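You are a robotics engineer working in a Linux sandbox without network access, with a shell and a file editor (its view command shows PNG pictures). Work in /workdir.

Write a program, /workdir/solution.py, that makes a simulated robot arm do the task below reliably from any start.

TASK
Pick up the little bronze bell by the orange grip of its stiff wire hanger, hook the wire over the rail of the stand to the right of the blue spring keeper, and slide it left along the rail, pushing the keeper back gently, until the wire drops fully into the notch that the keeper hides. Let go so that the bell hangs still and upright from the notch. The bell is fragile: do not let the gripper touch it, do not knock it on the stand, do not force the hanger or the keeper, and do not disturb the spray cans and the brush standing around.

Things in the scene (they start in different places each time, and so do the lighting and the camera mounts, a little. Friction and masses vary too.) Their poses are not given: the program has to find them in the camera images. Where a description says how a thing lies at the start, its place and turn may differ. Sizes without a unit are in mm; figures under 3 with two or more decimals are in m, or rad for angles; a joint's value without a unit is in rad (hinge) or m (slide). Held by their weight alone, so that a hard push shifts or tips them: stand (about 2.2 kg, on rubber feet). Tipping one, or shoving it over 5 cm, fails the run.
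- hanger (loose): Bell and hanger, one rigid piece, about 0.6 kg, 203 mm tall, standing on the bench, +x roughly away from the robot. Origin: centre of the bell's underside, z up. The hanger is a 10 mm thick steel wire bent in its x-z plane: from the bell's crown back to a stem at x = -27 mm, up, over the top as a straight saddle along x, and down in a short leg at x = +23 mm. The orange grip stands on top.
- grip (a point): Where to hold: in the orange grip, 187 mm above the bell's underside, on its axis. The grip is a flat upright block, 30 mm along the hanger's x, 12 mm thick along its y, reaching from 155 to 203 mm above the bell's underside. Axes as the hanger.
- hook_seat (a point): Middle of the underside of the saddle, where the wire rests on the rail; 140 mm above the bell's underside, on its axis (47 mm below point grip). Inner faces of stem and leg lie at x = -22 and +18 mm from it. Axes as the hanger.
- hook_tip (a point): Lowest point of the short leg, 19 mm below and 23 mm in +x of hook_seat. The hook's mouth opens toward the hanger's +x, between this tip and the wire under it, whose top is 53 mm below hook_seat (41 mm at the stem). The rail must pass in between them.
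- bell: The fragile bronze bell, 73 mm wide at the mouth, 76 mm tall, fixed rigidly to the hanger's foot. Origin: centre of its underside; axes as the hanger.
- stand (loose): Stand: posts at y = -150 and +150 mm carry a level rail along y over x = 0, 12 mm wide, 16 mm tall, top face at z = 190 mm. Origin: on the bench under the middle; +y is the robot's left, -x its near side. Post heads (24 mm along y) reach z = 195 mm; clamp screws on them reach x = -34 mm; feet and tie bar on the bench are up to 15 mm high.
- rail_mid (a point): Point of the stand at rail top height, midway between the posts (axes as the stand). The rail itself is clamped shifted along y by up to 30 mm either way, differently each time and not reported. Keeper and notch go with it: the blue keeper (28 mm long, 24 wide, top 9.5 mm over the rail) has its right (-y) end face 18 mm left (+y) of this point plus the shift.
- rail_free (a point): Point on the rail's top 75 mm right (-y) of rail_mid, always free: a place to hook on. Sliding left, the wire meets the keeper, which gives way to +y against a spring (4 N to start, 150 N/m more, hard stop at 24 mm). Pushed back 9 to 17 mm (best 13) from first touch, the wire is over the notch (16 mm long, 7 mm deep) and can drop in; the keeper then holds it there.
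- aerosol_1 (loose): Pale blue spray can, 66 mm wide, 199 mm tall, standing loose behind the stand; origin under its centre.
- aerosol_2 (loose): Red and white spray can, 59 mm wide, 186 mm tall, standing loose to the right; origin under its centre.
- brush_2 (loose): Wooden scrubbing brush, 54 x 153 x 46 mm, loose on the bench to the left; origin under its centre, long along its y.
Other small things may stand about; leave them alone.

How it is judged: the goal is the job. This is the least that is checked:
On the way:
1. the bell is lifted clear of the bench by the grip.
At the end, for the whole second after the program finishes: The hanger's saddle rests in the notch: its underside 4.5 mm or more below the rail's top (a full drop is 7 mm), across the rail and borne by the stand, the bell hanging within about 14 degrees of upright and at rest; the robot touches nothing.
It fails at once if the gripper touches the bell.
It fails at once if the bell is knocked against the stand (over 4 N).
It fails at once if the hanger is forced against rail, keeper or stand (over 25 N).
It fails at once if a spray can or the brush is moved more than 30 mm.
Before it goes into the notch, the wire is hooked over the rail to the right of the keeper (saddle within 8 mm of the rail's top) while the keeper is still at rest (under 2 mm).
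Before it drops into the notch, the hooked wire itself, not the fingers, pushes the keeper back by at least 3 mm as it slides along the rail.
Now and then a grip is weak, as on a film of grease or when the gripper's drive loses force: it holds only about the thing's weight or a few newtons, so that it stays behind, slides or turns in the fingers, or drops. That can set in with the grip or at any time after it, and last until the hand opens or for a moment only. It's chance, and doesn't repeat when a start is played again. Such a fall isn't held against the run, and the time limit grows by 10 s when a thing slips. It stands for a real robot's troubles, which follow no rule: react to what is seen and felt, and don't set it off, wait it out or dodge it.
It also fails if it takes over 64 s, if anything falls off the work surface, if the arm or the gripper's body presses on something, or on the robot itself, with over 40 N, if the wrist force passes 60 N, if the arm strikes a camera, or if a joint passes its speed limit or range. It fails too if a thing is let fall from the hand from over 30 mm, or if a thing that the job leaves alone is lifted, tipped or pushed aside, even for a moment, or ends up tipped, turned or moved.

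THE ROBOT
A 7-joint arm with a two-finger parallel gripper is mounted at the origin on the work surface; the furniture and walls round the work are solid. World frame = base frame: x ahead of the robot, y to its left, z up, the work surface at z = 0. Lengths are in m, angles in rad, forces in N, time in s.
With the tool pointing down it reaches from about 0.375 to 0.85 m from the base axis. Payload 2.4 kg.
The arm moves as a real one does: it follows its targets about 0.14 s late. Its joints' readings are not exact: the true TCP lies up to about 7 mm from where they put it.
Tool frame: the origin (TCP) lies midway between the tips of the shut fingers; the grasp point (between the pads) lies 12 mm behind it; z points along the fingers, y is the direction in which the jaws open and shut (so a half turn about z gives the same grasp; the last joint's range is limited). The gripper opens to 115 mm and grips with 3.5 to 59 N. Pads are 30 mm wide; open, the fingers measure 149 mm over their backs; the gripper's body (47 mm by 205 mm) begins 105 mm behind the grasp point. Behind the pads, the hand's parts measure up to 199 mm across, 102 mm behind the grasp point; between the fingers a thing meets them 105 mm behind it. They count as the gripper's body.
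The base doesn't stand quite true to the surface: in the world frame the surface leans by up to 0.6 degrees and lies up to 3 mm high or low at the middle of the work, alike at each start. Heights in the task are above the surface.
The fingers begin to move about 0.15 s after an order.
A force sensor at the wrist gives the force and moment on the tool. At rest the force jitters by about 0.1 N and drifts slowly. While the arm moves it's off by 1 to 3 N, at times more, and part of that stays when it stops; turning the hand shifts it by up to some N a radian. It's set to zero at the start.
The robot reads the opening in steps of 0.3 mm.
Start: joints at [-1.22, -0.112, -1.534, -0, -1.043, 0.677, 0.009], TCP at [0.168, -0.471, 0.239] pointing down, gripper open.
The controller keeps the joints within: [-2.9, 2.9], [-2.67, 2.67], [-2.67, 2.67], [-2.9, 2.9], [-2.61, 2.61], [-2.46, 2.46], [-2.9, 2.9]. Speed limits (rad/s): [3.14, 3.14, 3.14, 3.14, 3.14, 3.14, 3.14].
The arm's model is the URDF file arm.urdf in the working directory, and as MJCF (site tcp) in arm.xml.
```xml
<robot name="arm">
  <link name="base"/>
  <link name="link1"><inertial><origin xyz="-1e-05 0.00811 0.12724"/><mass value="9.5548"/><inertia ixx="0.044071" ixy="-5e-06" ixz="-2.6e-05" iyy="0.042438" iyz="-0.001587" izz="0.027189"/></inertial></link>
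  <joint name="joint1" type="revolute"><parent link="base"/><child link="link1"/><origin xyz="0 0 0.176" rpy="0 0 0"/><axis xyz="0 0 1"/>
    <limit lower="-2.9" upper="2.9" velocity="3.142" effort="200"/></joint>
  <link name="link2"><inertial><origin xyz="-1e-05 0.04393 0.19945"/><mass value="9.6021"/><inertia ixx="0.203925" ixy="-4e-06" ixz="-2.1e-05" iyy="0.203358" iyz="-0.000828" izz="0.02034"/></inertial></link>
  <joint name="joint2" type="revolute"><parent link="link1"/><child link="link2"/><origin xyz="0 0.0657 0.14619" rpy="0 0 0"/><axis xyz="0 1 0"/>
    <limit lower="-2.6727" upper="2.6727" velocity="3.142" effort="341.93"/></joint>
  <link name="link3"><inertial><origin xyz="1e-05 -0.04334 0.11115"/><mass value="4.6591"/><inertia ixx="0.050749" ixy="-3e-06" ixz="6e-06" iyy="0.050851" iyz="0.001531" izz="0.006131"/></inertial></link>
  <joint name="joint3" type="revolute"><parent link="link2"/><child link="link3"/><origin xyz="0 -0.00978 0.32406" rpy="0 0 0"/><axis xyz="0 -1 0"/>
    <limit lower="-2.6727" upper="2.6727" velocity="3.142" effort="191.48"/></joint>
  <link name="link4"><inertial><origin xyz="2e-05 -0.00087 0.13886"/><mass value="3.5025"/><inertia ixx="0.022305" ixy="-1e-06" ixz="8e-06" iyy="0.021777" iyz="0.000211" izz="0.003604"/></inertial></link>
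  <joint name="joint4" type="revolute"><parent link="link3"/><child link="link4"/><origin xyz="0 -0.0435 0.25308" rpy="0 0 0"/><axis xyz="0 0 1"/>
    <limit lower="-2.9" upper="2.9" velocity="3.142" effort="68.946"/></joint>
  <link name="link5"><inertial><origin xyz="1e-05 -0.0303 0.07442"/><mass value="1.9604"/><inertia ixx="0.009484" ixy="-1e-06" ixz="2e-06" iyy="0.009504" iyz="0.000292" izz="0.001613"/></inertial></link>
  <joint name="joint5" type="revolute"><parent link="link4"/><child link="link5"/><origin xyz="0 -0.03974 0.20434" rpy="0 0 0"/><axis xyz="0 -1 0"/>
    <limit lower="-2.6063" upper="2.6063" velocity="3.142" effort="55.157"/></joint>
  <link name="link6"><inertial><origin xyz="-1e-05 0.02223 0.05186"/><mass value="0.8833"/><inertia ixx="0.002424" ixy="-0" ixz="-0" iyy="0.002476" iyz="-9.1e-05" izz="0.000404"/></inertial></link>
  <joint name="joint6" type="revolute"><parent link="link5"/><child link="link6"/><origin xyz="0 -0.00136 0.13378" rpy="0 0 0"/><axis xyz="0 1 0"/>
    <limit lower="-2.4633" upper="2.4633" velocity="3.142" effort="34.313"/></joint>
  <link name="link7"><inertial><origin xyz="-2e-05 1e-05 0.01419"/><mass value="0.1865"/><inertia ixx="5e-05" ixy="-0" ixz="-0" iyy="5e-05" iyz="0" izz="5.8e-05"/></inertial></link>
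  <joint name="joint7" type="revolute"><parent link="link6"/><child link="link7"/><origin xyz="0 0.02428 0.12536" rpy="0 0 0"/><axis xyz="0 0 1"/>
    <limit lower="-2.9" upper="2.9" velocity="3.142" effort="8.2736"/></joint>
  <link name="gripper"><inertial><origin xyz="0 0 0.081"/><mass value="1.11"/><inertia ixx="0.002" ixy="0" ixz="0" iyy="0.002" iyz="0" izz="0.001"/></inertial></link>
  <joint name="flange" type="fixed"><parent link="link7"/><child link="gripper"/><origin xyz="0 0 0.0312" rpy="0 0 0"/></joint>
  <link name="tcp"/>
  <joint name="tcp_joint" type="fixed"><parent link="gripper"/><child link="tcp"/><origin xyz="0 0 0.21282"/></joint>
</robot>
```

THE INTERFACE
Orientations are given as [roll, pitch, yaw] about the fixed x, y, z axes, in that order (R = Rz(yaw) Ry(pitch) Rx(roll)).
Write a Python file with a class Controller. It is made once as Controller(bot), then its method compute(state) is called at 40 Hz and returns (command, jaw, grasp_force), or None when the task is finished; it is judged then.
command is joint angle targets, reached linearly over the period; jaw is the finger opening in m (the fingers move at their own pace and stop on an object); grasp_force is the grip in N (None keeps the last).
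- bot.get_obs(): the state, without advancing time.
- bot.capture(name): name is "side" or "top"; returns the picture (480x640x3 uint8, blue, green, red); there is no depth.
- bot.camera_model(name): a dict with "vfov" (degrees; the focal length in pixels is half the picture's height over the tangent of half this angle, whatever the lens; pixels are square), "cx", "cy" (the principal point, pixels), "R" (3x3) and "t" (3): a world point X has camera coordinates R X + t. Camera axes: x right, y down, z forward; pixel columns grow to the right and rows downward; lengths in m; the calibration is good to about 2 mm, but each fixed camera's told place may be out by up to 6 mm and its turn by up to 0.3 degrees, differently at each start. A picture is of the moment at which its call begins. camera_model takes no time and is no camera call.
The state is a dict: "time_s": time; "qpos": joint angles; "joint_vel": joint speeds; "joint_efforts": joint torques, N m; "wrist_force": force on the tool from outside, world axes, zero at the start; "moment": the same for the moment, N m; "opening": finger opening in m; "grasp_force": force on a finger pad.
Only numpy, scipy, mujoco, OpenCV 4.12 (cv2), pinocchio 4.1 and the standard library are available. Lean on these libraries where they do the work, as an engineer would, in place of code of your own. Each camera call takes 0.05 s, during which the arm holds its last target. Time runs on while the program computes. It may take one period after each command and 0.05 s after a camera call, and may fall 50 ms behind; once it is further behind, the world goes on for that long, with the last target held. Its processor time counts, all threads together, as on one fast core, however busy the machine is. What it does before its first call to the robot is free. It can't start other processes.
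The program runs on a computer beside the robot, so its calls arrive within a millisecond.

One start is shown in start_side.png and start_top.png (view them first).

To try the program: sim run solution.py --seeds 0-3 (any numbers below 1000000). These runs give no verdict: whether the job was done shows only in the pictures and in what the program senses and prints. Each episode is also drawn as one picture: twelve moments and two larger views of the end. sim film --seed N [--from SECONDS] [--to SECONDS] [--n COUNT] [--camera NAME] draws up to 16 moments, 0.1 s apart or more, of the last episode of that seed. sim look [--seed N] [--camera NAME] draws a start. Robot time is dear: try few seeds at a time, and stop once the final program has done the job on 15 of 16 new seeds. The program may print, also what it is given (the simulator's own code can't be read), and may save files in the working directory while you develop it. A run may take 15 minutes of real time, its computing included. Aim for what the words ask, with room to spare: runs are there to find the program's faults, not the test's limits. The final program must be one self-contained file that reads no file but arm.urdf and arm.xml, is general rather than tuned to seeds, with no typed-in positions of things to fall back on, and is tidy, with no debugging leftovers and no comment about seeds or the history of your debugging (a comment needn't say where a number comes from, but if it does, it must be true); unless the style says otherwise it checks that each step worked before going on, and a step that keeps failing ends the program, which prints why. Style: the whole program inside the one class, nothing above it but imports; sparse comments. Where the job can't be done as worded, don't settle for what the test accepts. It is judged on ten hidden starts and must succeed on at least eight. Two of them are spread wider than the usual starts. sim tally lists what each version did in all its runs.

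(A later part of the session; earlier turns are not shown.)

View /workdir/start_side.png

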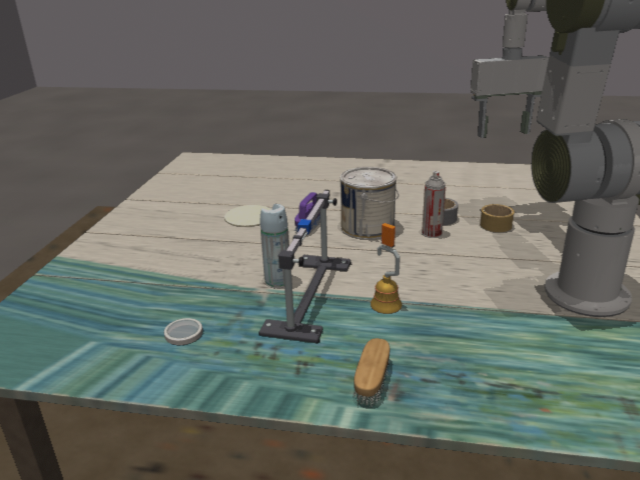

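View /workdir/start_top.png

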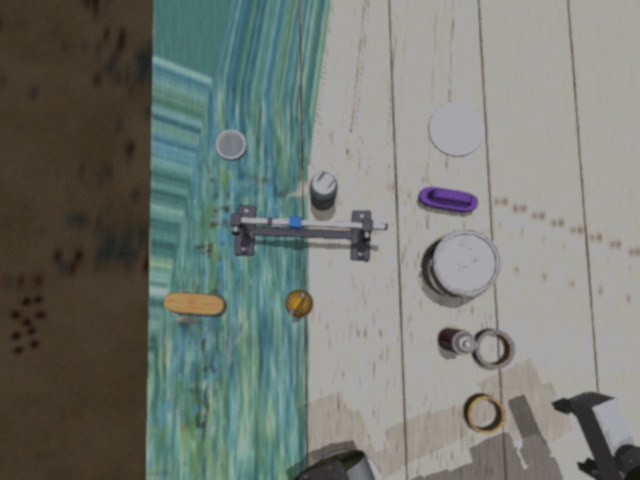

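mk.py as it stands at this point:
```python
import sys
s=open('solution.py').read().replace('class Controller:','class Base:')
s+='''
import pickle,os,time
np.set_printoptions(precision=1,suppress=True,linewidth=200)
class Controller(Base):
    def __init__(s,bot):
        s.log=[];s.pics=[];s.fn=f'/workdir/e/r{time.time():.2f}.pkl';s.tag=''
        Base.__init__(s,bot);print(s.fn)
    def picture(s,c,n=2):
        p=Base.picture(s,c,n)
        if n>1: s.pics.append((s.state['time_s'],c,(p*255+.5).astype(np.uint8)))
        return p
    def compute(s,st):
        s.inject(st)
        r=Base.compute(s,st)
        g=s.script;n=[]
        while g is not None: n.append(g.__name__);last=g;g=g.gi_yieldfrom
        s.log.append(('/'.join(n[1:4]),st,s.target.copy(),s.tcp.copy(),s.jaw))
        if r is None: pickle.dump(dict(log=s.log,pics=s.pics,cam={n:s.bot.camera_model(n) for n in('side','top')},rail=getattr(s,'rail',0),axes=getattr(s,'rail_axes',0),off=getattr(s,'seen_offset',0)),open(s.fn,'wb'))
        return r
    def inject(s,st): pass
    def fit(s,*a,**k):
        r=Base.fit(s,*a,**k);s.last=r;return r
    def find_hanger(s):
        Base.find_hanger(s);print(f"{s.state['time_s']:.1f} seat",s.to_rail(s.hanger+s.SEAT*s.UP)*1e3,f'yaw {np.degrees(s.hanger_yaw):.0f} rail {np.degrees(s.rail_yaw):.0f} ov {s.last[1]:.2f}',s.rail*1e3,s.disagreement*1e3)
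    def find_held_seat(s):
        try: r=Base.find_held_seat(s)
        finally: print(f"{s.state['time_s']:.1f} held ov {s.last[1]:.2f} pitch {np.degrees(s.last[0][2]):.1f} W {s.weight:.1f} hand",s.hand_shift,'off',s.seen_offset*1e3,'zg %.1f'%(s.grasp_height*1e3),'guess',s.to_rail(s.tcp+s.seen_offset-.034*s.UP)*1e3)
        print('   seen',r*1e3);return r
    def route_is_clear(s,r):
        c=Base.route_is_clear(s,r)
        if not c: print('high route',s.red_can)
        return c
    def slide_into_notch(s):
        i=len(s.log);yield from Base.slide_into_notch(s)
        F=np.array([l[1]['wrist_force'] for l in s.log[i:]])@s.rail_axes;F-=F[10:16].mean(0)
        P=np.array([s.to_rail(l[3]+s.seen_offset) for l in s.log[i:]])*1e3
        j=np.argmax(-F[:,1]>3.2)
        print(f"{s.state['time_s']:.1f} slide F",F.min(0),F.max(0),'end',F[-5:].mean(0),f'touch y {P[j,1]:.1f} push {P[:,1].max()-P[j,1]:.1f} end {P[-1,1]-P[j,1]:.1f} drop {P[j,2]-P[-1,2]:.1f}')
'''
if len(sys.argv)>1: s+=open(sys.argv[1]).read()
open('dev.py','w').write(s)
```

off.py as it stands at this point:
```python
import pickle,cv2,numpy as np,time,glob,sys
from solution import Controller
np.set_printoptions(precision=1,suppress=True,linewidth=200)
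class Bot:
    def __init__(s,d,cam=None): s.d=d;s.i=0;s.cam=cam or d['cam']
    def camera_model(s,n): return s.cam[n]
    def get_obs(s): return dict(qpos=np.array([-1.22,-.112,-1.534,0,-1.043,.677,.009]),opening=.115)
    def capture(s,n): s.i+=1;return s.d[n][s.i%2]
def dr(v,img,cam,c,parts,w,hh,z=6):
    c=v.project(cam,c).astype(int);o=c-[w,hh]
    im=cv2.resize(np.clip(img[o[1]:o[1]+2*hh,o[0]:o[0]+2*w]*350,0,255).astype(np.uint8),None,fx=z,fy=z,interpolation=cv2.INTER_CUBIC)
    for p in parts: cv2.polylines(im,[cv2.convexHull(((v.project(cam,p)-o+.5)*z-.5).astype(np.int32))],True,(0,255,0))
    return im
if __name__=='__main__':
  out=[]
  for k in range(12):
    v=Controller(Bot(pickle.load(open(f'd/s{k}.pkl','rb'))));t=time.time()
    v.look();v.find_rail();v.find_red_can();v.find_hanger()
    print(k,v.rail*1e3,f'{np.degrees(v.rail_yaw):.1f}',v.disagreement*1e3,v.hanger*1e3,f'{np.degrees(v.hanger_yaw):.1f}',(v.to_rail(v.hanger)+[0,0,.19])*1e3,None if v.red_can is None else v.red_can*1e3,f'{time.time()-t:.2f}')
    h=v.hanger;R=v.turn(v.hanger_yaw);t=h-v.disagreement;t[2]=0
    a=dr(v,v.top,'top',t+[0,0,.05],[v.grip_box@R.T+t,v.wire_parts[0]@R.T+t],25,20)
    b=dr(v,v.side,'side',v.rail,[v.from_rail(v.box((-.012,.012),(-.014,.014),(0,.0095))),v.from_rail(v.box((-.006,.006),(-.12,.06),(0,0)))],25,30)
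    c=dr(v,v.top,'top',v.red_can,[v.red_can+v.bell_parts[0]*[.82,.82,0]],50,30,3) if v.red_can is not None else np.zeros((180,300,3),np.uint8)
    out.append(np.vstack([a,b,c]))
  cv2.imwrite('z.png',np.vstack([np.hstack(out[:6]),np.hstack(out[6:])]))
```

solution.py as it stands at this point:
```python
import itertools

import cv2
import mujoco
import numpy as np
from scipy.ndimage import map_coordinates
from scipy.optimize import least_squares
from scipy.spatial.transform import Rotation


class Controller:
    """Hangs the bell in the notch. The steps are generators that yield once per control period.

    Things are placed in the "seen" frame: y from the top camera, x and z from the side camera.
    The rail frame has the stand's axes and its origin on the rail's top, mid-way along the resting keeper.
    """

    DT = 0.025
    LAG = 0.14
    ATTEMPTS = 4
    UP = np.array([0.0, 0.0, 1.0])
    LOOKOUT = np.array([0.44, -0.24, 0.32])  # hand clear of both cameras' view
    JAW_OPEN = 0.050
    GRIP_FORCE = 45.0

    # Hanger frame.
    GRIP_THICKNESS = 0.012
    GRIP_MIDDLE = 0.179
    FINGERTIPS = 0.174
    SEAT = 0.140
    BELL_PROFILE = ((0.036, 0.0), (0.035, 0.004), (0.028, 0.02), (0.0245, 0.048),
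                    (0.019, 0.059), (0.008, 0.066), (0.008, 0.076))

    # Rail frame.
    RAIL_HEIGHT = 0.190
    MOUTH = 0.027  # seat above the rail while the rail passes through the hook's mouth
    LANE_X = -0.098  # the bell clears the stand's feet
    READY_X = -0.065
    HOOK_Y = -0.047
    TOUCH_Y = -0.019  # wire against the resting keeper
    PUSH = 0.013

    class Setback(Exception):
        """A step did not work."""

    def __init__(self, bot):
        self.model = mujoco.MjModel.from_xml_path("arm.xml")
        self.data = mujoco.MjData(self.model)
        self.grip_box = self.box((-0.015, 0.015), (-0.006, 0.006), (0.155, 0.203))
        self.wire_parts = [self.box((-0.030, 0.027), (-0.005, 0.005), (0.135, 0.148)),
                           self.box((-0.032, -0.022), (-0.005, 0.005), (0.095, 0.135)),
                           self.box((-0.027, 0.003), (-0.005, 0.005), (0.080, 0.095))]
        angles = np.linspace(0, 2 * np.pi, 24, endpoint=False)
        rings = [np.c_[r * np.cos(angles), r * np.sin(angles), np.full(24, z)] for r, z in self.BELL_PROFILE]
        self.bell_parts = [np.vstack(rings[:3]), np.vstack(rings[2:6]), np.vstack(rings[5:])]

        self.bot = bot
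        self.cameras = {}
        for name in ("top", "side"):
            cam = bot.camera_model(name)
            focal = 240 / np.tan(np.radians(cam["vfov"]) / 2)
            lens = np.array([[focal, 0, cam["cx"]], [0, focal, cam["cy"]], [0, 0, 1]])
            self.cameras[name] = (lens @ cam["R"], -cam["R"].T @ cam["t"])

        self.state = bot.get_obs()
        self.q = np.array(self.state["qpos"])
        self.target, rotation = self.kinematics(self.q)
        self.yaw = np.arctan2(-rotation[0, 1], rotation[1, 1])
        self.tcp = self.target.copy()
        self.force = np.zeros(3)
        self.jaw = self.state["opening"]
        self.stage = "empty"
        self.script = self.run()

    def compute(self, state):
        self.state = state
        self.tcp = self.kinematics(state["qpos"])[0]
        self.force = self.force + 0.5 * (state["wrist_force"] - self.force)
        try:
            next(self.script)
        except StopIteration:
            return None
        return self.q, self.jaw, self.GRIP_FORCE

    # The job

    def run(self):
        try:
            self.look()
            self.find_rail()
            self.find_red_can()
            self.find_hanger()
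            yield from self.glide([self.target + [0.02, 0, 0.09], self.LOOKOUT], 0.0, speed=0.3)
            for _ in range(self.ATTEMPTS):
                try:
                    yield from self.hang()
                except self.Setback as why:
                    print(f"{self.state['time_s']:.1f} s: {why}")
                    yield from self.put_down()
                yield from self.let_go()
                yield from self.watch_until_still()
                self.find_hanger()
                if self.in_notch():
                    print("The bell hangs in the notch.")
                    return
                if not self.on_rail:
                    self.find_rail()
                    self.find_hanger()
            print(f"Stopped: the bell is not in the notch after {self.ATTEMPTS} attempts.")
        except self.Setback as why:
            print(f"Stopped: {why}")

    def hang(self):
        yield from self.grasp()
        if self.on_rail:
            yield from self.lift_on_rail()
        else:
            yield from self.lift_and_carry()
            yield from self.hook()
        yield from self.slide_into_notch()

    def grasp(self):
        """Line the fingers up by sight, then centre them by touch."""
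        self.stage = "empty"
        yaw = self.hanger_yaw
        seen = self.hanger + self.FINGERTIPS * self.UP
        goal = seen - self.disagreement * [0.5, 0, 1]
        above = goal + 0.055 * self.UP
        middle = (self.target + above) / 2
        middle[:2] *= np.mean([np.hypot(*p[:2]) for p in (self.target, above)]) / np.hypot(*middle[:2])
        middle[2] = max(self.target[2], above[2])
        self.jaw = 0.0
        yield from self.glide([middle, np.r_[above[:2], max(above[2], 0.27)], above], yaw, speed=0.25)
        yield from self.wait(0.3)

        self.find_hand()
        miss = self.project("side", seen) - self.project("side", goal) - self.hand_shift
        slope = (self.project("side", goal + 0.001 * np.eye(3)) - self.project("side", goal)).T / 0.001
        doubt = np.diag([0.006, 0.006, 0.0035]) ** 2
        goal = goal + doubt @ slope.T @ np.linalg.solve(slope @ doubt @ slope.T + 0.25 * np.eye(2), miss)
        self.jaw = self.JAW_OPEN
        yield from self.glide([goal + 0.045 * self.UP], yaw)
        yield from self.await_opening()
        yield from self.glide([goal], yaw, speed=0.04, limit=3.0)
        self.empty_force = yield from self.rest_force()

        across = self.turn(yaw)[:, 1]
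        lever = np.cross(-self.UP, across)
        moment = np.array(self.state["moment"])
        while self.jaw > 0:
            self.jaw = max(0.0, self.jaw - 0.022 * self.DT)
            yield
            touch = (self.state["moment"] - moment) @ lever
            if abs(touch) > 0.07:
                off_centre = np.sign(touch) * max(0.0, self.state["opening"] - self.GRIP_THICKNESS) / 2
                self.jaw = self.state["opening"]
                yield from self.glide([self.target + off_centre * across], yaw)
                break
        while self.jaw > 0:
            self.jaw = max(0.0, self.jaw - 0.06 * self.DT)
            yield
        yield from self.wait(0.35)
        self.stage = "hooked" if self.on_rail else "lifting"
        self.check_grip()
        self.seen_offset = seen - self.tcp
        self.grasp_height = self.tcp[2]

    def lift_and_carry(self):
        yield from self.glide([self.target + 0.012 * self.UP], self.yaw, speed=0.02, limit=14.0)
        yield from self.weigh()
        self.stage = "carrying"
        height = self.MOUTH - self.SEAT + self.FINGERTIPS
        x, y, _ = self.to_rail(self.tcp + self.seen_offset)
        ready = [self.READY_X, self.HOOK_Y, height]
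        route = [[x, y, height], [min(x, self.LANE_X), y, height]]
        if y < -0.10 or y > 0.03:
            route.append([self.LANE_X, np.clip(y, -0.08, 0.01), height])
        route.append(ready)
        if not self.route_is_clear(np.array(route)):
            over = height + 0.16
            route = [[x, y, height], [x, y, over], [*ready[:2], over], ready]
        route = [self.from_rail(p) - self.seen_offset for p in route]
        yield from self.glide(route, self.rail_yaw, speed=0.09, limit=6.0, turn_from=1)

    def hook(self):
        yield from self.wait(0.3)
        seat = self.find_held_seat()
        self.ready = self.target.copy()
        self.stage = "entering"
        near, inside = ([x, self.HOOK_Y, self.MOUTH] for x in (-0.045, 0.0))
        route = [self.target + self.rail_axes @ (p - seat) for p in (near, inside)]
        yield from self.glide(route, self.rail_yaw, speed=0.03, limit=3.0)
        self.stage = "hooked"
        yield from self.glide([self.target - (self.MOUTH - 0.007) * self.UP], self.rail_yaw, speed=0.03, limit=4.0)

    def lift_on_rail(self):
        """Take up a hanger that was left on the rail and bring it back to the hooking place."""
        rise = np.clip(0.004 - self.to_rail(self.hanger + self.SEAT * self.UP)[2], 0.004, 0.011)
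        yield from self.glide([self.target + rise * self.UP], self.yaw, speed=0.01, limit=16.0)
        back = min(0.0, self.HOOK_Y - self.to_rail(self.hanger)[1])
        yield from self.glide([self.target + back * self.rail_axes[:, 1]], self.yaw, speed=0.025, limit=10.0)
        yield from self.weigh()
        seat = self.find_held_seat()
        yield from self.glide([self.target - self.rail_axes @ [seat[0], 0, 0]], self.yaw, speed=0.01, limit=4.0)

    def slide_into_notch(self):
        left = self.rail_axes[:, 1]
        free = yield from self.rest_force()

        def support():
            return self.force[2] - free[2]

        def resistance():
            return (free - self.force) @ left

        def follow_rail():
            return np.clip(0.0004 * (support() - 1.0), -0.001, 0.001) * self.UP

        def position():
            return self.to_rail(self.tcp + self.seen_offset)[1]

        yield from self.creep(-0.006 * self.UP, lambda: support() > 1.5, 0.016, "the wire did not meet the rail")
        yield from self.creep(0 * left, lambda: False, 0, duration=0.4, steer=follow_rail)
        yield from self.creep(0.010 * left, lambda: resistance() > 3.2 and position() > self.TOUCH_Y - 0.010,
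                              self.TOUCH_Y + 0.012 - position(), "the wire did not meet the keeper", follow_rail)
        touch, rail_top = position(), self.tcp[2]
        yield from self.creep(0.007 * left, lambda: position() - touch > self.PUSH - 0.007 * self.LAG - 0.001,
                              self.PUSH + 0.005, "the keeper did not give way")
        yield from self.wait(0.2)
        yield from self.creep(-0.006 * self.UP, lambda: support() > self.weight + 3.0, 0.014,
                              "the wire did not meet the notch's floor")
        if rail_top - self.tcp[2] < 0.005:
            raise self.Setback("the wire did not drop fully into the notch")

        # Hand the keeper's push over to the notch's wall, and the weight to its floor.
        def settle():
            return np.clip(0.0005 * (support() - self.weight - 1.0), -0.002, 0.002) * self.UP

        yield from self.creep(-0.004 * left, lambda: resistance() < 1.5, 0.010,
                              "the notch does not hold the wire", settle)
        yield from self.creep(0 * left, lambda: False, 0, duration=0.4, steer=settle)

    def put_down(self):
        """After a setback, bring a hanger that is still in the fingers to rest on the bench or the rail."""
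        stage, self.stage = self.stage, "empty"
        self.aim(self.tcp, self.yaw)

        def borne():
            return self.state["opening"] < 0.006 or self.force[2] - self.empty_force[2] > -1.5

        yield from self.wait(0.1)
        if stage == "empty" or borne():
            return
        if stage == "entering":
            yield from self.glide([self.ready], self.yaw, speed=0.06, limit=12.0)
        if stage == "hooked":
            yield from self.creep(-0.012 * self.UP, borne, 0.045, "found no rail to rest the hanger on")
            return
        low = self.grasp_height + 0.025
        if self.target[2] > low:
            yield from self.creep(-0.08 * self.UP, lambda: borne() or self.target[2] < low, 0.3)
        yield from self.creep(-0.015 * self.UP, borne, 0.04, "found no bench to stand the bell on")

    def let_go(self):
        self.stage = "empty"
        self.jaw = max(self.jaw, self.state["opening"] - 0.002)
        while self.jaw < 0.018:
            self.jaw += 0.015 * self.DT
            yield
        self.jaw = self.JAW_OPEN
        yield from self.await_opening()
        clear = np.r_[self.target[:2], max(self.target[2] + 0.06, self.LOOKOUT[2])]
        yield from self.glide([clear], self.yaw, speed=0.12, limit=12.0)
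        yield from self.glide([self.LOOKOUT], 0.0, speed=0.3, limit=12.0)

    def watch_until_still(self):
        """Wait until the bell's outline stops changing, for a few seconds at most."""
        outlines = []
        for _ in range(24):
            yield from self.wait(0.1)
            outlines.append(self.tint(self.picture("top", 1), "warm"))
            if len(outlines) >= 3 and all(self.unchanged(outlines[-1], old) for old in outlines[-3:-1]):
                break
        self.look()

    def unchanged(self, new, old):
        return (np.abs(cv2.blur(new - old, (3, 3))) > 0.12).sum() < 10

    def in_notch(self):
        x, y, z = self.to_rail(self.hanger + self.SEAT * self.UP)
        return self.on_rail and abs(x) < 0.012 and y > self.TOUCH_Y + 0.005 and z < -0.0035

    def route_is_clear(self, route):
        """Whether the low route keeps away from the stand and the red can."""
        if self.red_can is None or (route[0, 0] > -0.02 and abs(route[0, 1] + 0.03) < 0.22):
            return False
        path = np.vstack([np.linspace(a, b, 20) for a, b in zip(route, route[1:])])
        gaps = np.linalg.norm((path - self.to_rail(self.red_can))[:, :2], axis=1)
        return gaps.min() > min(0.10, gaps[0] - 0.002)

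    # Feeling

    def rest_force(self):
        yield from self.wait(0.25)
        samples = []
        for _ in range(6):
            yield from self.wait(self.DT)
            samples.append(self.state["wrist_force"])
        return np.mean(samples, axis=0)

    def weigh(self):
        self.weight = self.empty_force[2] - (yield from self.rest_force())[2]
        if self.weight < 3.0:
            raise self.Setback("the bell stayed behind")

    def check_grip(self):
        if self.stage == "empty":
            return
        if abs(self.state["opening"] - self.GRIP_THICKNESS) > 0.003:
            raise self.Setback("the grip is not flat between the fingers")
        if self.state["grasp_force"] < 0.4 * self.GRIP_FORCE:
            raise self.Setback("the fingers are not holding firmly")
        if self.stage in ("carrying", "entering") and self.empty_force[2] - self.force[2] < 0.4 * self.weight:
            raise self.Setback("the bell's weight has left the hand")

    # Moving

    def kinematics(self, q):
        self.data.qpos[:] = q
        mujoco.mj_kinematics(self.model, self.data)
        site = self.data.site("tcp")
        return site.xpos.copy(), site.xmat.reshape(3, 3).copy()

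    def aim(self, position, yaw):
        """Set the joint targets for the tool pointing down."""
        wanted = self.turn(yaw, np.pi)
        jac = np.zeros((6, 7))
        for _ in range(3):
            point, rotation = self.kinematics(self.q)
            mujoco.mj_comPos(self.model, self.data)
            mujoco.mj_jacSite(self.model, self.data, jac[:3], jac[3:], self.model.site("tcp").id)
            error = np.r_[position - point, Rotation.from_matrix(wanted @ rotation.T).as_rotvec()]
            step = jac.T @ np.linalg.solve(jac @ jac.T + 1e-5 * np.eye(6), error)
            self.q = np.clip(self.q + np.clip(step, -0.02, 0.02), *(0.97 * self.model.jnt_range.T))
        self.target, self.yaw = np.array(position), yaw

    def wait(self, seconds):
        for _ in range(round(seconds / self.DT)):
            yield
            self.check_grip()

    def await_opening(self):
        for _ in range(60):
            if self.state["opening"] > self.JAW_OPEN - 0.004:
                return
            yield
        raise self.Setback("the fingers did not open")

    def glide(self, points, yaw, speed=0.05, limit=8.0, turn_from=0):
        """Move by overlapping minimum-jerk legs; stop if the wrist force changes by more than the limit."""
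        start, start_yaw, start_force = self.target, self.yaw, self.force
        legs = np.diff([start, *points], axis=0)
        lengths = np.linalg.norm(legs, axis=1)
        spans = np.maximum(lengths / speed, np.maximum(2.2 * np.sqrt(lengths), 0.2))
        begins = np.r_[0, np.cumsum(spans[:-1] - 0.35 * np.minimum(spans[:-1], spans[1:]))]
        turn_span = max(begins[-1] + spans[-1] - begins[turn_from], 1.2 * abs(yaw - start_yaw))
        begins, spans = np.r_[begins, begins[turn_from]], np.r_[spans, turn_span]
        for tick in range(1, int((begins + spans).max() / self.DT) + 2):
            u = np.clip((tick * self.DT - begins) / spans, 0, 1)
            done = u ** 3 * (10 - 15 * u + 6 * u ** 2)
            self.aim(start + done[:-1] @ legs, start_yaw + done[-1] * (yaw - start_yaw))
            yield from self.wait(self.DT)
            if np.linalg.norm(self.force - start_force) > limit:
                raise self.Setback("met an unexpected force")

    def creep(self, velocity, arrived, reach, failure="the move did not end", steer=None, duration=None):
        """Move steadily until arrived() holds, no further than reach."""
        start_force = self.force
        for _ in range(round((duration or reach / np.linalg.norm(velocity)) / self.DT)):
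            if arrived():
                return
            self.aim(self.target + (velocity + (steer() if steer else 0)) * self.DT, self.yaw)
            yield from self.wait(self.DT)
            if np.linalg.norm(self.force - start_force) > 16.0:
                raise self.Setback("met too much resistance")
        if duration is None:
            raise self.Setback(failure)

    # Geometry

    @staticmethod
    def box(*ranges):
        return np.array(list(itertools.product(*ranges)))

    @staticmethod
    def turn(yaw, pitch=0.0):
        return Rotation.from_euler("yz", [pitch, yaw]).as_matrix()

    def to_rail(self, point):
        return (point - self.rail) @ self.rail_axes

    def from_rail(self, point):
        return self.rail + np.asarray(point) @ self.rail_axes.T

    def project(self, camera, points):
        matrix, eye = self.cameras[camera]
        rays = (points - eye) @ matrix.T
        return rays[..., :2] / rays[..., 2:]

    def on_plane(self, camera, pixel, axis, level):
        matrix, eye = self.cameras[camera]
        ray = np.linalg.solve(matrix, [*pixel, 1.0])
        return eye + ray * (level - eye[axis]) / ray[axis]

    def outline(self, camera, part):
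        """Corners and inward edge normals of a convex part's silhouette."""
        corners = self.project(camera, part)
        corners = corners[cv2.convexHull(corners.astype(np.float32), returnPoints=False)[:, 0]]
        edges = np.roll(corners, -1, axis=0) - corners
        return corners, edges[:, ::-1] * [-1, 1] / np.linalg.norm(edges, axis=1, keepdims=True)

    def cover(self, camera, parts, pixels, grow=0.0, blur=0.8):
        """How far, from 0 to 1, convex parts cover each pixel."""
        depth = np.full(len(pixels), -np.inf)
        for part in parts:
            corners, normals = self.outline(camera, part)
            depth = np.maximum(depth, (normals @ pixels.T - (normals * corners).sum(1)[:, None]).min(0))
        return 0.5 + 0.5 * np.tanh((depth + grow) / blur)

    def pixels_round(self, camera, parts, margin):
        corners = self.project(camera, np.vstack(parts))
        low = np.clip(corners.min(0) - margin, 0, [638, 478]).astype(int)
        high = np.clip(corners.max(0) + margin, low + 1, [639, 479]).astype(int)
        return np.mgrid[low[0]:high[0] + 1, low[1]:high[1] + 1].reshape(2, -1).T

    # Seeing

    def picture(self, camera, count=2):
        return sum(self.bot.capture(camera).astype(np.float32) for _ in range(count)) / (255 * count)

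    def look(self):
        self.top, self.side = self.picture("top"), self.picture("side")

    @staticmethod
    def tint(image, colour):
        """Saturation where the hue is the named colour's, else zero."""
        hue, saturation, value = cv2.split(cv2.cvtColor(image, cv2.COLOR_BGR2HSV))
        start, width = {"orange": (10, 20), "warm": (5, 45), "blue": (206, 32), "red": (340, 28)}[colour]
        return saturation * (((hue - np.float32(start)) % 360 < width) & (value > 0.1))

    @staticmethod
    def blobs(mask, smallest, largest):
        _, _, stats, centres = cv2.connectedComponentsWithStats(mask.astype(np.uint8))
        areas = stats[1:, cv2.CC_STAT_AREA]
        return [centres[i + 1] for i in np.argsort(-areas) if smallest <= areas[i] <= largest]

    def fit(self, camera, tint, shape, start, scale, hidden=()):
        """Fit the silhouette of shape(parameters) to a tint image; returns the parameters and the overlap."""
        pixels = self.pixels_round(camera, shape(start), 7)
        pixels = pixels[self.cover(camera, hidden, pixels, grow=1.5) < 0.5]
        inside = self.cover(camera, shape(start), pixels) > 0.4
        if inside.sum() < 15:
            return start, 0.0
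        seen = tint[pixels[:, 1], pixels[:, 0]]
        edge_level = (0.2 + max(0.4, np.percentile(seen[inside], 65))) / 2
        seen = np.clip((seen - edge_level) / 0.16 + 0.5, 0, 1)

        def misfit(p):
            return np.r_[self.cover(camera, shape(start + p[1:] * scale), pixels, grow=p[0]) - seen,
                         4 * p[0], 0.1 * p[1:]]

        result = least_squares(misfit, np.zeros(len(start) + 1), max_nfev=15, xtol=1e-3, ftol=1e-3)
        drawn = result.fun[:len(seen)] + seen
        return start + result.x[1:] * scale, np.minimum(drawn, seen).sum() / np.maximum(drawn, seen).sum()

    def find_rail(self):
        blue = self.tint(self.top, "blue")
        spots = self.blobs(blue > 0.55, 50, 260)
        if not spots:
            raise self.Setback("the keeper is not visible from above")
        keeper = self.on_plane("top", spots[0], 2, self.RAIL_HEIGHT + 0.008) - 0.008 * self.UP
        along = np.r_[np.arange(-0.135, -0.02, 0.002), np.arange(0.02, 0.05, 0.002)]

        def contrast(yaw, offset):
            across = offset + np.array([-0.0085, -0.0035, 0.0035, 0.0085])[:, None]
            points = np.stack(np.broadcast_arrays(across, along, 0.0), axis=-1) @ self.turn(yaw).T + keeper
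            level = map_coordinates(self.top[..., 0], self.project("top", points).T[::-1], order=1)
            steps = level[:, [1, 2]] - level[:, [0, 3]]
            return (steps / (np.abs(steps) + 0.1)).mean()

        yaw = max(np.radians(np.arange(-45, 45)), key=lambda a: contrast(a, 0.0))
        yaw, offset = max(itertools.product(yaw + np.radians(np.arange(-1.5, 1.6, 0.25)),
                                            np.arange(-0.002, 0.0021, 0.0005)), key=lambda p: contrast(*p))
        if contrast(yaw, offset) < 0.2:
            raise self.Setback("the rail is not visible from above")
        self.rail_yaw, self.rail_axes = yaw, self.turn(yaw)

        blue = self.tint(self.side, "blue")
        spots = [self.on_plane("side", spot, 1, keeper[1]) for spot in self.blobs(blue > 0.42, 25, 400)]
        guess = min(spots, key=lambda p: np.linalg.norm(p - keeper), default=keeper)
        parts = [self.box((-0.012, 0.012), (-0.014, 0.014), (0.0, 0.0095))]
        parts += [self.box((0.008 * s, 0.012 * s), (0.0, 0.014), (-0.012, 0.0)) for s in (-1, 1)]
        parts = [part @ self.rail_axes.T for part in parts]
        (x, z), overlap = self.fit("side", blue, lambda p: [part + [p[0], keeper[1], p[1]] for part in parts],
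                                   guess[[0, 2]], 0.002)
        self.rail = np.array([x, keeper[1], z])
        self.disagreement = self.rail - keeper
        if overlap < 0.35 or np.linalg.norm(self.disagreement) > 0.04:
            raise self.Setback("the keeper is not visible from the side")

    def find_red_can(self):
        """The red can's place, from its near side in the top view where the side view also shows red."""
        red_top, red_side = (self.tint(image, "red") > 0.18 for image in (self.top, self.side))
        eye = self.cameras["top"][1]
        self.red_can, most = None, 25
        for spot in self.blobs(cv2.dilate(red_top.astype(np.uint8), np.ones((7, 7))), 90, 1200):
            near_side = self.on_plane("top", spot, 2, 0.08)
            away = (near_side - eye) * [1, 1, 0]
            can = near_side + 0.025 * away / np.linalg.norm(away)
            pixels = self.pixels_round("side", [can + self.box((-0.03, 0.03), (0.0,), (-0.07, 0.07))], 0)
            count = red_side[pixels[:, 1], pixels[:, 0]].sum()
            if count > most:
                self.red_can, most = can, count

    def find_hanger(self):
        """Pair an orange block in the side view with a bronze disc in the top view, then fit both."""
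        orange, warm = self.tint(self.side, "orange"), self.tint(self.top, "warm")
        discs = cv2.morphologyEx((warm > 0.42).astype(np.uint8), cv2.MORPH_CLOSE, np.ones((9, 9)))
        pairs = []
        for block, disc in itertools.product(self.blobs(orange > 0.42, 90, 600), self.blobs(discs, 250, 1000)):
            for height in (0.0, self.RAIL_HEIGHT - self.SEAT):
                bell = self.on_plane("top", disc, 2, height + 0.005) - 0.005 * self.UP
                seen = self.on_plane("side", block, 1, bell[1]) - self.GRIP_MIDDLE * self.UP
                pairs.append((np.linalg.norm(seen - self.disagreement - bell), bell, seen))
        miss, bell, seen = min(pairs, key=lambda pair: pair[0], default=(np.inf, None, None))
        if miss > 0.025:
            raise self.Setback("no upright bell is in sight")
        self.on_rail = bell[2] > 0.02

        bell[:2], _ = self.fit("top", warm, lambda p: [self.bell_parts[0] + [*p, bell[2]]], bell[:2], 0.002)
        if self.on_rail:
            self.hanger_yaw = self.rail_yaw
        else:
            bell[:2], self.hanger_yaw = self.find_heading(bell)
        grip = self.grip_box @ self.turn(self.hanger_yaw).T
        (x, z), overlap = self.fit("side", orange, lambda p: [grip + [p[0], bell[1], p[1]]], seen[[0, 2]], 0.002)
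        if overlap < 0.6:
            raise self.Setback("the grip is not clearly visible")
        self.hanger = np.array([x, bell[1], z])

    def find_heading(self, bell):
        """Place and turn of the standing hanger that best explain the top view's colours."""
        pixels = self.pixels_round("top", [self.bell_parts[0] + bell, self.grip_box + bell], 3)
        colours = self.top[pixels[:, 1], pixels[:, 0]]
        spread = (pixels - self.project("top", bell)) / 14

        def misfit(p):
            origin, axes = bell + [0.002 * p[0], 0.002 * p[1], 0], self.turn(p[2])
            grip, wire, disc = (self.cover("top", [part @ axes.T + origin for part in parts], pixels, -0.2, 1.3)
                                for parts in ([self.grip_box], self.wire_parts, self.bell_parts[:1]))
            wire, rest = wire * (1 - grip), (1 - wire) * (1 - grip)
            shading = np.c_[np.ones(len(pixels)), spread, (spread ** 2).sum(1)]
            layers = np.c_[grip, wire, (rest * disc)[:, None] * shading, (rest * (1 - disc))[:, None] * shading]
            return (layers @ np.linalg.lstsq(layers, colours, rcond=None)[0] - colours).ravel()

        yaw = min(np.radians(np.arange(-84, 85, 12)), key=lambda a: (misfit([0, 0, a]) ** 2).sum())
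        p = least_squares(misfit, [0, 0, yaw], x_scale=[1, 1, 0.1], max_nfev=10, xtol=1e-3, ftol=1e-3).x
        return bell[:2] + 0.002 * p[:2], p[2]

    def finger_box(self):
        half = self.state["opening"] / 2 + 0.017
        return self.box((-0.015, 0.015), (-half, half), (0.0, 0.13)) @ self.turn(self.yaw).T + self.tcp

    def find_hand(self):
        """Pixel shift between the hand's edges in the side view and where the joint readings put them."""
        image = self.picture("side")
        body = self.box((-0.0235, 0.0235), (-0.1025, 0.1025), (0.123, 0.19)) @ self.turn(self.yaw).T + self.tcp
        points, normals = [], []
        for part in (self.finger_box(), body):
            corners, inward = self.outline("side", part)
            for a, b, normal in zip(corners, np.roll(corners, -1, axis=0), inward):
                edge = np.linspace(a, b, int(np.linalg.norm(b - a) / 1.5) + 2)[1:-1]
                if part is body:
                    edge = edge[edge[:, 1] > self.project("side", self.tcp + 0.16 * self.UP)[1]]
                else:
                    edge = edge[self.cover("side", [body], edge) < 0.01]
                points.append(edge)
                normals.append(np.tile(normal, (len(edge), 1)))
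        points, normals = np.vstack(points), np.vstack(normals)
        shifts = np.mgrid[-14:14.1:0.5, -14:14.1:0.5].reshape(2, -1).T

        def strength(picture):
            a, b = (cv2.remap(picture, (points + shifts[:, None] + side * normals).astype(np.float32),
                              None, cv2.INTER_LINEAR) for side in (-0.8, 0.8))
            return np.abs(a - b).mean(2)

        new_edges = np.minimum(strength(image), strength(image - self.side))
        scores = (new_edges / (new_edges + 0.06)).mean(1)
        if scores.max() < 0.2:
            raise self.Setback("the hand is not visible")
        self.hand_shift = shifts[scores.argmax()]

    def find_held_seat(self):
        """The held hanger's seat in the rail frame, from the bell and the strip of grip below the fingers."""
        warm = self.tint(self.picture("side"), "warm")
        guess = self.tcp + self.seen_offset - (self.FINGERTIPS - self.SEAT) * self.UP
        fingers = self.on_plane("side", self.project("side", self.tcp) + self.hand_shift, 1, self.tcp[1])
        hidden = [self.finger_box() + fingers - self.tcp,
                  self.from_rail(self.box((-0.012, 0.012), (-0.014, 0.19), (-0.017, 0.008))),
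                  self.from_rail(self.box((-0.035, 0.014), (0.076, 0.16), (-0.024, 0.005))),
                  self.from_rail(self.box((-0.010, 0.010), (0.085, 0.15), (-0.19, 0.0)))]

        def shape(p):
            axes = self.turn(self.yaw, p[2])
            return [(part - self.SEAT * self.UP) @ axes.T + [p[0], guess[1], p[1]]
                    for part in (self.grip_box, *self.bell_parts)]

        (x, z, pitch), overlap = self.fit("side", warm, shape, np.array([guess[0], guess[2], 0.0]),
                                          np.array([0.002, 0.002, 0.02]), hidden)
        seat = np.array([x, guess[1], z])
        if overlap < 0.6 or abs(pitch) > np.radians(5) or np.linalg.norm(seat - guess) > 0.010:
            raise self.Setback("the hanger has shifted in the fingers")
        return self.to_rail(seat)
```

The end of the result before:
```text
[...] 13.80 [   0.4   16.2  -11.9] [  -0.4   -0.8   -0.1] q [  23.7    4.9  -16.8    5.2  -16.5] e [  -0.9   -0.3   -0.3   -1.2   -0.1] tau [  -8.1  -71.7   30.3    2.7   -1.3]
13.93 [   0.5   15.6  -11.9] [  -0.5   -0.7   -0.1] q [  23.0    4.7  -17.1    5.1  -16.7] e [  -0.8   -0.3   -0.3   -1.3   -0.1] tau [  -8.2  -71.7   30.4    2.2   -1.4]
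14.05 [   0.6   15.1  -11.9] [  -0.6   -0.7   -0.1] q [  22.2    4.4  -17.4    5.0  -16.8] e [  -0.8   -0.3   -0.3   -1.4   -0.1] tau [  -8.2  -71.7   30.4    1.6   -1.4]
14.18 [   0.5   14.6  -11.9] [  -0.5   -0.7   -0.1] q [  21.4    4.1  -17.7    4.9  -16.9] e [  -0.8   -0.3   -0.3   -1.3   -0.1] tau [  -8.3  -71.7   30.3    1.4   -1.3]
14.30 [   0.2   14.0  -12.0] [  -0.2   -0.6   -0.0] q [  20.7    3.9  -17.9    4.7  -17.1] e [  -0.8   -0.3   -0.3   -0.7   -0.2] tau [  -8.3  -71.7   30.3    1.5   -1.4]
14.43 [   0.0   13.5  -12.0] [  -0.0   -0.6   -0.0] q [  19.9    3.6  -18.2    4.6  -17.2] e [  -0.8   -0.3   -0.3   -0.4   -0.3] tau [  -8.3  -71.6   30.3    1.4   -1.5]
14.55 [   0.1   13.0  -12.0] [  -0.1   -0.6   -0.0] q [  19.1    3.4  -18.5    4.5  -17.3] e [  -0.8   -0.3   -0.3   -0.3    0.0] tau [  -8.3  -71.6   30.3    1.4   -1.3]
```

```bash
cd /workdir; python - <<'E'
s=open('solution.py').read()
def between(a,b,new):
    global s
    i=s.index(a);j=s.index(b,i);s=s[:i]+new+s[j:]
def rep(a,b):
    global s
    assert a in s,a
    s=s.replace(a,b)
between('    def slide_into_notch','    def put_down','''    def slide_into_notch(self):
        left = self.rail_axes[:, 1]
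        free = yield from self.rest_force()

        def support():
            return self.force[2] - free[2]

        def resistance():
            return (free - self.force) @ left

        def position():
            return self.to_rail(self.tcp + self.seen_offset)[1]

        def ease_off():
            return 0.002 * (support() > 2.5) * self.UP

        # The arm is too stiff to drag the wire lightly, so it feels for the rail and then skims it.
        yield from self.creep(-0.005 * self.UP, lambda: support() > 1.5, 0.018, "the wire did not meet the rail")
        rail_top = self.tcp[2]
        yield from self.glide([self.target + 0.001 * self.UP], self.yaw, limit=12.0)
        yield from self.wait_for(lambda: support() < 1.5, "the wire sticks to the rail")

        yield from self.creep(0.010 * left, lambda: resistance() > 2.8, self.TOUCH_Y + 0.014 - position(),
                              "the wire did not meet the keeper", ease_off)
        touch = position()
        if abs(touch - self.TOUCH_Y) > 0.012:
            raise self.Setback("the wire caught on something before the keeper")
        yield from self.glide([self.target + self.PUSH * left], self.yaw, speed=0.009, limit=9.0)
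        yield from self.wait_for(lambda: position() - touch > self.PUSH - 0.001, "the keeper did not give way")

        yield from self.creep(-0.006 * self.UP, lambda: support() > self.weight, 0.02,
                              "the wire did not meet the notch's floor")
        if rail_top - self.tcp[2] < 0.0045:
            raise self.Setback("the wire did not drop fully into the notch")

        # Hand the keeper's push over to the notch's wall.
        yield from self.creep(-0.004 * left, lambda: resistance() < 2.5, 0.011, "the notch does not hold the wire")

''')
rep('''        while self.jaw < 0.018:
            self.jaw += 0.015 * self.DT''','''        while self.jaw < 0.028:  # slowly, as the keeper leans the grip against a finger
            self.jaw += 0.015 * self.DT''')
rep('yield from self.await_opening()','yield from self.wait_for(self.jaws_open, "the fingers did not open")')
between('    def await_opening','    def glide','''    def wait_for(self, condition, failure):
        for _ in range(60):
            if condition():
                return
            yield from self.wait(self.DT)
        raise self.Setback(failure)

''')
rep('''    def check_grip(self):''','''    def jaws_open(self):
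        return self.state["opening"] > self.JAW_OPEN - 0.004

    def check_grip(self):''')
between('    def creep','    # Geometry','''    def creep(self, velocity, arrived, reach, failure, steer=None):
        """Move steadily until arrived() holds, then take back the command's lead so that no force builds up."""
        start_force, speed = self.force, np.linalg.norm(velocity)
        for _ in range(round(reach / speed / self.DT)):
            if arrived():
                lead = (self.target - self.tcp) @ velocity / speed
                self.aim(self.target - lead * velocity / speed, self.yaw)
                return
            self.aim(self.target + (velocity + (steer() if steer else 0)) * self.DT, self.yaw)
            yield from self.wait(self.DT)
            if np.linalg.norm(self.force - start_force) > 16.0:
                raise self.Setback("met too much resistance")
        raise self.Setback(failure)

''')
rep("lambda: borne() or self.target[2] < low, 0.3)",'lambda: borne() or self.tcp[2] < low, 0.3, "could not lower the bell")')
rep("    LAG = 0.14\n","")
between('    def watch_until_still','    def route_is_clear','''    def watch_until_still(self, place):
        """Wait, a few seconds at most, until nothing moves round a place; then look."""
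        columns, rows = self.pixels_round("top", [place + self.box((-0.07, 0.07), (-0.07, 0.07), (-0.1,))], 0).T
        views = []
        for _ in range(30):
            views.append(cv2.blur(self.picture("top", 1), (3, 3))[rows, columns])
            changed = [(np.abs(views[-1] - view).max(1) > 0.03).sum() for view in views[-3:-1]]
            self.still = len(changed) == 2 and max(changed) < 10
            if self.still:
                break
            yield from self.wait(0.1)
        self.look()

    def in_notch(self):
        x, y, z = self.to_rail(self.seat)
        return self.on_rail and abs(x) < 0.012 and y > self.TOUCH_Y + 0.004 and z < -0.0035

''')
rep('''                yield from self.let_go()
                yield from self.watch_until_still()
''','''                place = self.tcp
                yield from self.let_go()
                yield from self.watch_until_still(place)
''')
rep("seen = self.hanger + self.FINGERTIPS * self.UP","seen = self.seat + (self.FINGERTIPS - self.SEAT) * self.UP")
rep("self.to_rail(self.hanger + self.SEAT * self.UP)[2]","self.to_rail(self.seat)[2]")
rep("self.to_rail(self.hanger)[1]","self.to_rail(self.seat)[1]")
rep('''    def turn(yaw, pitch=0.0):
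        return Rotation.from_euler("yz", [pitch, yaw]).as_matrix()''','''    def turn(yaw, pitch=0.0, roll=0.0):
        return Rotation.from_euler("xyz", [roll, pitch, yaw]).as_matrix()

    def posed(self, parts, seat, axes):
        """Parts of the hanger, placed by its seat."""
        return [(part - self.SEAT * self.UP) @ axes.T + seat for part in parts]''')
between('''        bell[:2], _ = self.fit("top"''','    def finger_box','''        seat, self.hanger_yaw, axes = self.fit_from_above(bell + self.SEAT * self.UP)
        (x, z), overlap = self.fit("side", orange, lambda p: self.posed([self.grip_box], [p[0], seat[1], p[1]], axes),
                                   np.array([seen[0], seen[2] + self.SEAT]), 0.002)
        if overlap < 0.6:
            raise self.Setback("the grip is not clearly visible")
        self.seat, self.lean = np.array([x, seat[1], z]), np.arccos(axes[2, 2])

    def fit_from_above(self, guess):
        """Seat, yaw and axes of the hanger that best explain the top view's colours. It may lean on the rail."""
        pixels = self.pixels_round("top", self.posed([self.bell_parts[0], self.grip_box], guess, np.eye(3)), 5)
        colours = self.top[pixels[:, 1], pixels[:, 0]]
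        spread = (pixels - self.project("top", guess - self.SEAT * self.UP)) / 14
        shading = np.c_[np.ones(len(pixels)), spread, (spread ** 2).sum(1)]
        keeper = np.clip(self.tint(self.top, "blue")[pixels[:, 1], pixels[:, 0]] / 0.3 - 1.2, 0, 1) * self.on_rail
        bar = self.from_rail(self.box((-0.006, 0.006), (-0.15, 0.1), (0.0,))) - self.disagreement
        rail = self.cover("top", [bar], pixels, 0.0, 1.3) * self.on_rail

        def pose(p):
            """The parameters are the bell's shift, yaw, pitch and roll."""
            axes = self.turn(p[2], *(p[3:] * self.on_rail))
            return guess + [p[0], p[1], 0] + self.SEAT * axes[:, 2] * [1, 1, 0], p[2], axes

        def misfit(p):
            seat, _, axes = pose(p)
            grip, wire, bell = (self.cover("top", self.posed(parts, seat, axes), pixels, -0.2, 1.3)
                                for parts in ([self.grip_box], self.wire_parts, self.bell_parts[:1]))
            layers, rest = [], 1.0
            for layer in (grip, keeper, wire, rail):
                layers.append(rest * layer)
                rest = rest * (1 - layer)
            layers = np.column_stack([*layers, (rest * bell)[:, None] * shading, (rest * (1 - bell))[:, None] * shading])
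            paint = np.linalg.solve(layers.T @ layers + 1e-6 * np.eye(12), layers.T @ colours)
            return np.r_[(layers @ paint - colours).ravel(), 0.1 * p[3:]]

        if self.on_rail:
            starts = [[0, 0, self.rail_yaw, pitch, roll] for pitch in (-0.04, 0, 0.04) for roll in np.arange(-4, 5) * 0.03]
        else:
            starts = [[0, 0, yaw, 0, 0] for yaw in np.radians(np.arange(-84, 85, 12))]
        start = min(np.array(starts), key=lambda p: (misfit(p) ** 2).sum())
        scale = np.array([0.002, 0.002, 0.1, 0.02, 0.02])
        step = least_squares(lambda p: misfit(start + p * scale), np.zeros(5), max_nfev=12, xtol=1e-3, ftol=1e-3).x
        return pose(start + step * scale)

''')
between('''        def shape(p):
            axes''','        (x, z, pitch)','''        def shape(p):
            return self.posed([self.grip_box, *self.bell_parts], [p[0], guess[1], p[1]], self.turn(self.yaw, p[2]))

''')
rep('''        self.on_rail = bell[2] > 0.02
''','''        self.on_rail = bool(bell[2] > 0.02)
        bell[:2], _ = self.fit("top", warm, lambda p: [self.bell_parts[0] + [*p, bell[2]]], bell[:2], 0.002)
''')
open('solution.py','w').write(s)
m=open('mk.py').read().replace("s.to_rail(s.hanger+s.SEAT*s.UP)*1e3,f'yaw","s.to_rail(s.seat)*1e3,f'lean {np.degrees(s.lean):.1f} still {getattr(s,\"still\",0)} yaw")
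open('mk.py','w').write(m)
o=open('off.py').read().replace('v.hanger*','v.seat*').replace('v.to_rail(v.hanger)+[0,0,.19]','v.to_rail(v.seat)+[0,0,.05]').replace('h=v.hanger;','h=v.seat;')
open('off.py','w').write(o)
E
OMP_NUM_THREADS=1 python off.py
cat > fin.py <<'E'
import sys
from off import *
out=[]
for fn in sys.argv[1:]:
    d=pickle.load(open(fn,'rb'));v=Controller(Bot(None,d['cam']))
    P=lambda n:[p[2].astype(np.float32)/255 for p in d['pics'] if p[1]==n]
    T=P('top');ts=[p[0] for p in d['pics'] if p[1]=='top']
    S=[p[2].astype(np.float32)/255 for p in d['pics'] if p[1]=='side' and p[0] in ts]
    v.top,v.side=T[0],S[0];v.find_rail();v.top,v.side=T[-1],S[-1]
    f=v.fit_from_above
    def g(x):
        v.r=f(x);return v.r
    v.fit_from_above=g;t=time.time()
    try: v.find_hanger()
    except Exception as e: print(fn,e);continue
    print(fn,v.to_rail(v.seat)*1e3,np.degrees([v.lean,v.hanger_yaw-v.rail_yaw]),time.time()-t)
    s,_,A=v.r;parts=[v.grip_box,v.bell_parts[0]]
    out.append(np.vstack([dr(v,v.top,'top',s-[0,0,.05],v.posed(parts,s,A),25,25),dr(v,v.side,'side',v.seat-[0,0,.04],v.posed(parts,v.seat,A),25,60)]))
cv2.imwrite('z.png',np.hstack(out[:8]))
E
OMP_NUM_THREADS=1 python fin.py e/r1799223453.41.pkl e/r1799223453.52.pkl
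```

View /workdir/z.png

```text
0 [649.5 166.1 192. ] 10.2 [1.5 0.  2. ] [558.5 164.1 141.3] 9.3 [-89.8  14.2  -0.8] [ 357.3 -250.7   80. ] 0.16
1 [684.1 153.6 178.4] -11.2 [ -4.1   0.  -11.6] [446.3 173.8 127.9] 33.5 [-237.1  -26.6   -0.5] [ 353.4 -265.1   80. ] 0.15
2 [661.2 120.8 190.8] 2.5 [2.3 0.  0.8] [470.9  13.4 140.4] 25.2 [-194.8  -99.    -0.5] [ 386.6 -245.8   80. ] 0.15
3 [622.3 203.4 178.8] -9.5 [  4.    0.  -11.2] [ 566.8 -132.7  128.4] -37.5 [   0.7 -340.6   -0.3] [ 403.1 -276.6   80. ] 0.15
4 [627. 198. 187.] -5.5 [ 2.4  0.  -3. ] [538.5 -54.8 137.8] -11.8 [ -63.9 -260.1    0.8] [ 396.6 -191.3   80. ] 0.15
5 [696.  125.4 184.4] -10.0 [ 7.7  0.  -5.6] [394.4 202.1 133.2] 32.6 [-310.3   23.1   -1.2] [ 406.4 -198.6   80. ] 0.15
6 [618.5 144.5 186.8] -3.0 [ 1.   0.  -3.2] [469.4 -28.9 134.9] 15.7 [-139.9 -181.    -1.9] [ 387.4 -199.1   80. ] 0.15
7 [637.4 150.7 188.3] -6.2 [ 1.9  0.  -1.7] [466.7  21.4 137.3] 33.6 [-155.6 -147.    -1. ] None 0.14
8 [539.7 103.5 195.3] 5.8 [-1.3  0.   5.3] [474.3   3.4 145.5] -19.7 [-75.1 -93.1   0.2] None 0.15
9 [655.2 218.  177.2] 6.2 [ -1.4   0.  -12.8] [479.6 112.8 126.9] -28.0 [-186.   -85.5   -0.3] [ 397.9 -214.5   80. ] 0.15
10 [671.   66.9 184.4] -8.2 [ 3.6  0.  -5.6] [518.5 141.5 132.2] -6.6 [-161.6   51.9   -2.2] [ 358.2 -253.2   80. ] 0.15
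11 [695.8  75.3 190.5] -5.8 [20.5  0.   0.5] [567.5 -31.2 140.3] -22.7 [-116.9 -118.8   -0.2] [ 356.5 -272.4   80. ] 0.14
e/r1799223453.41.pkl [-1.5 -8.  -7.2] [4.7 1.4] 0.09789061546325684
e/r1799223453.52.pkl [ 1.2 -6.7 -5.5] [4.6 3.2] 0.14099717140197754
```

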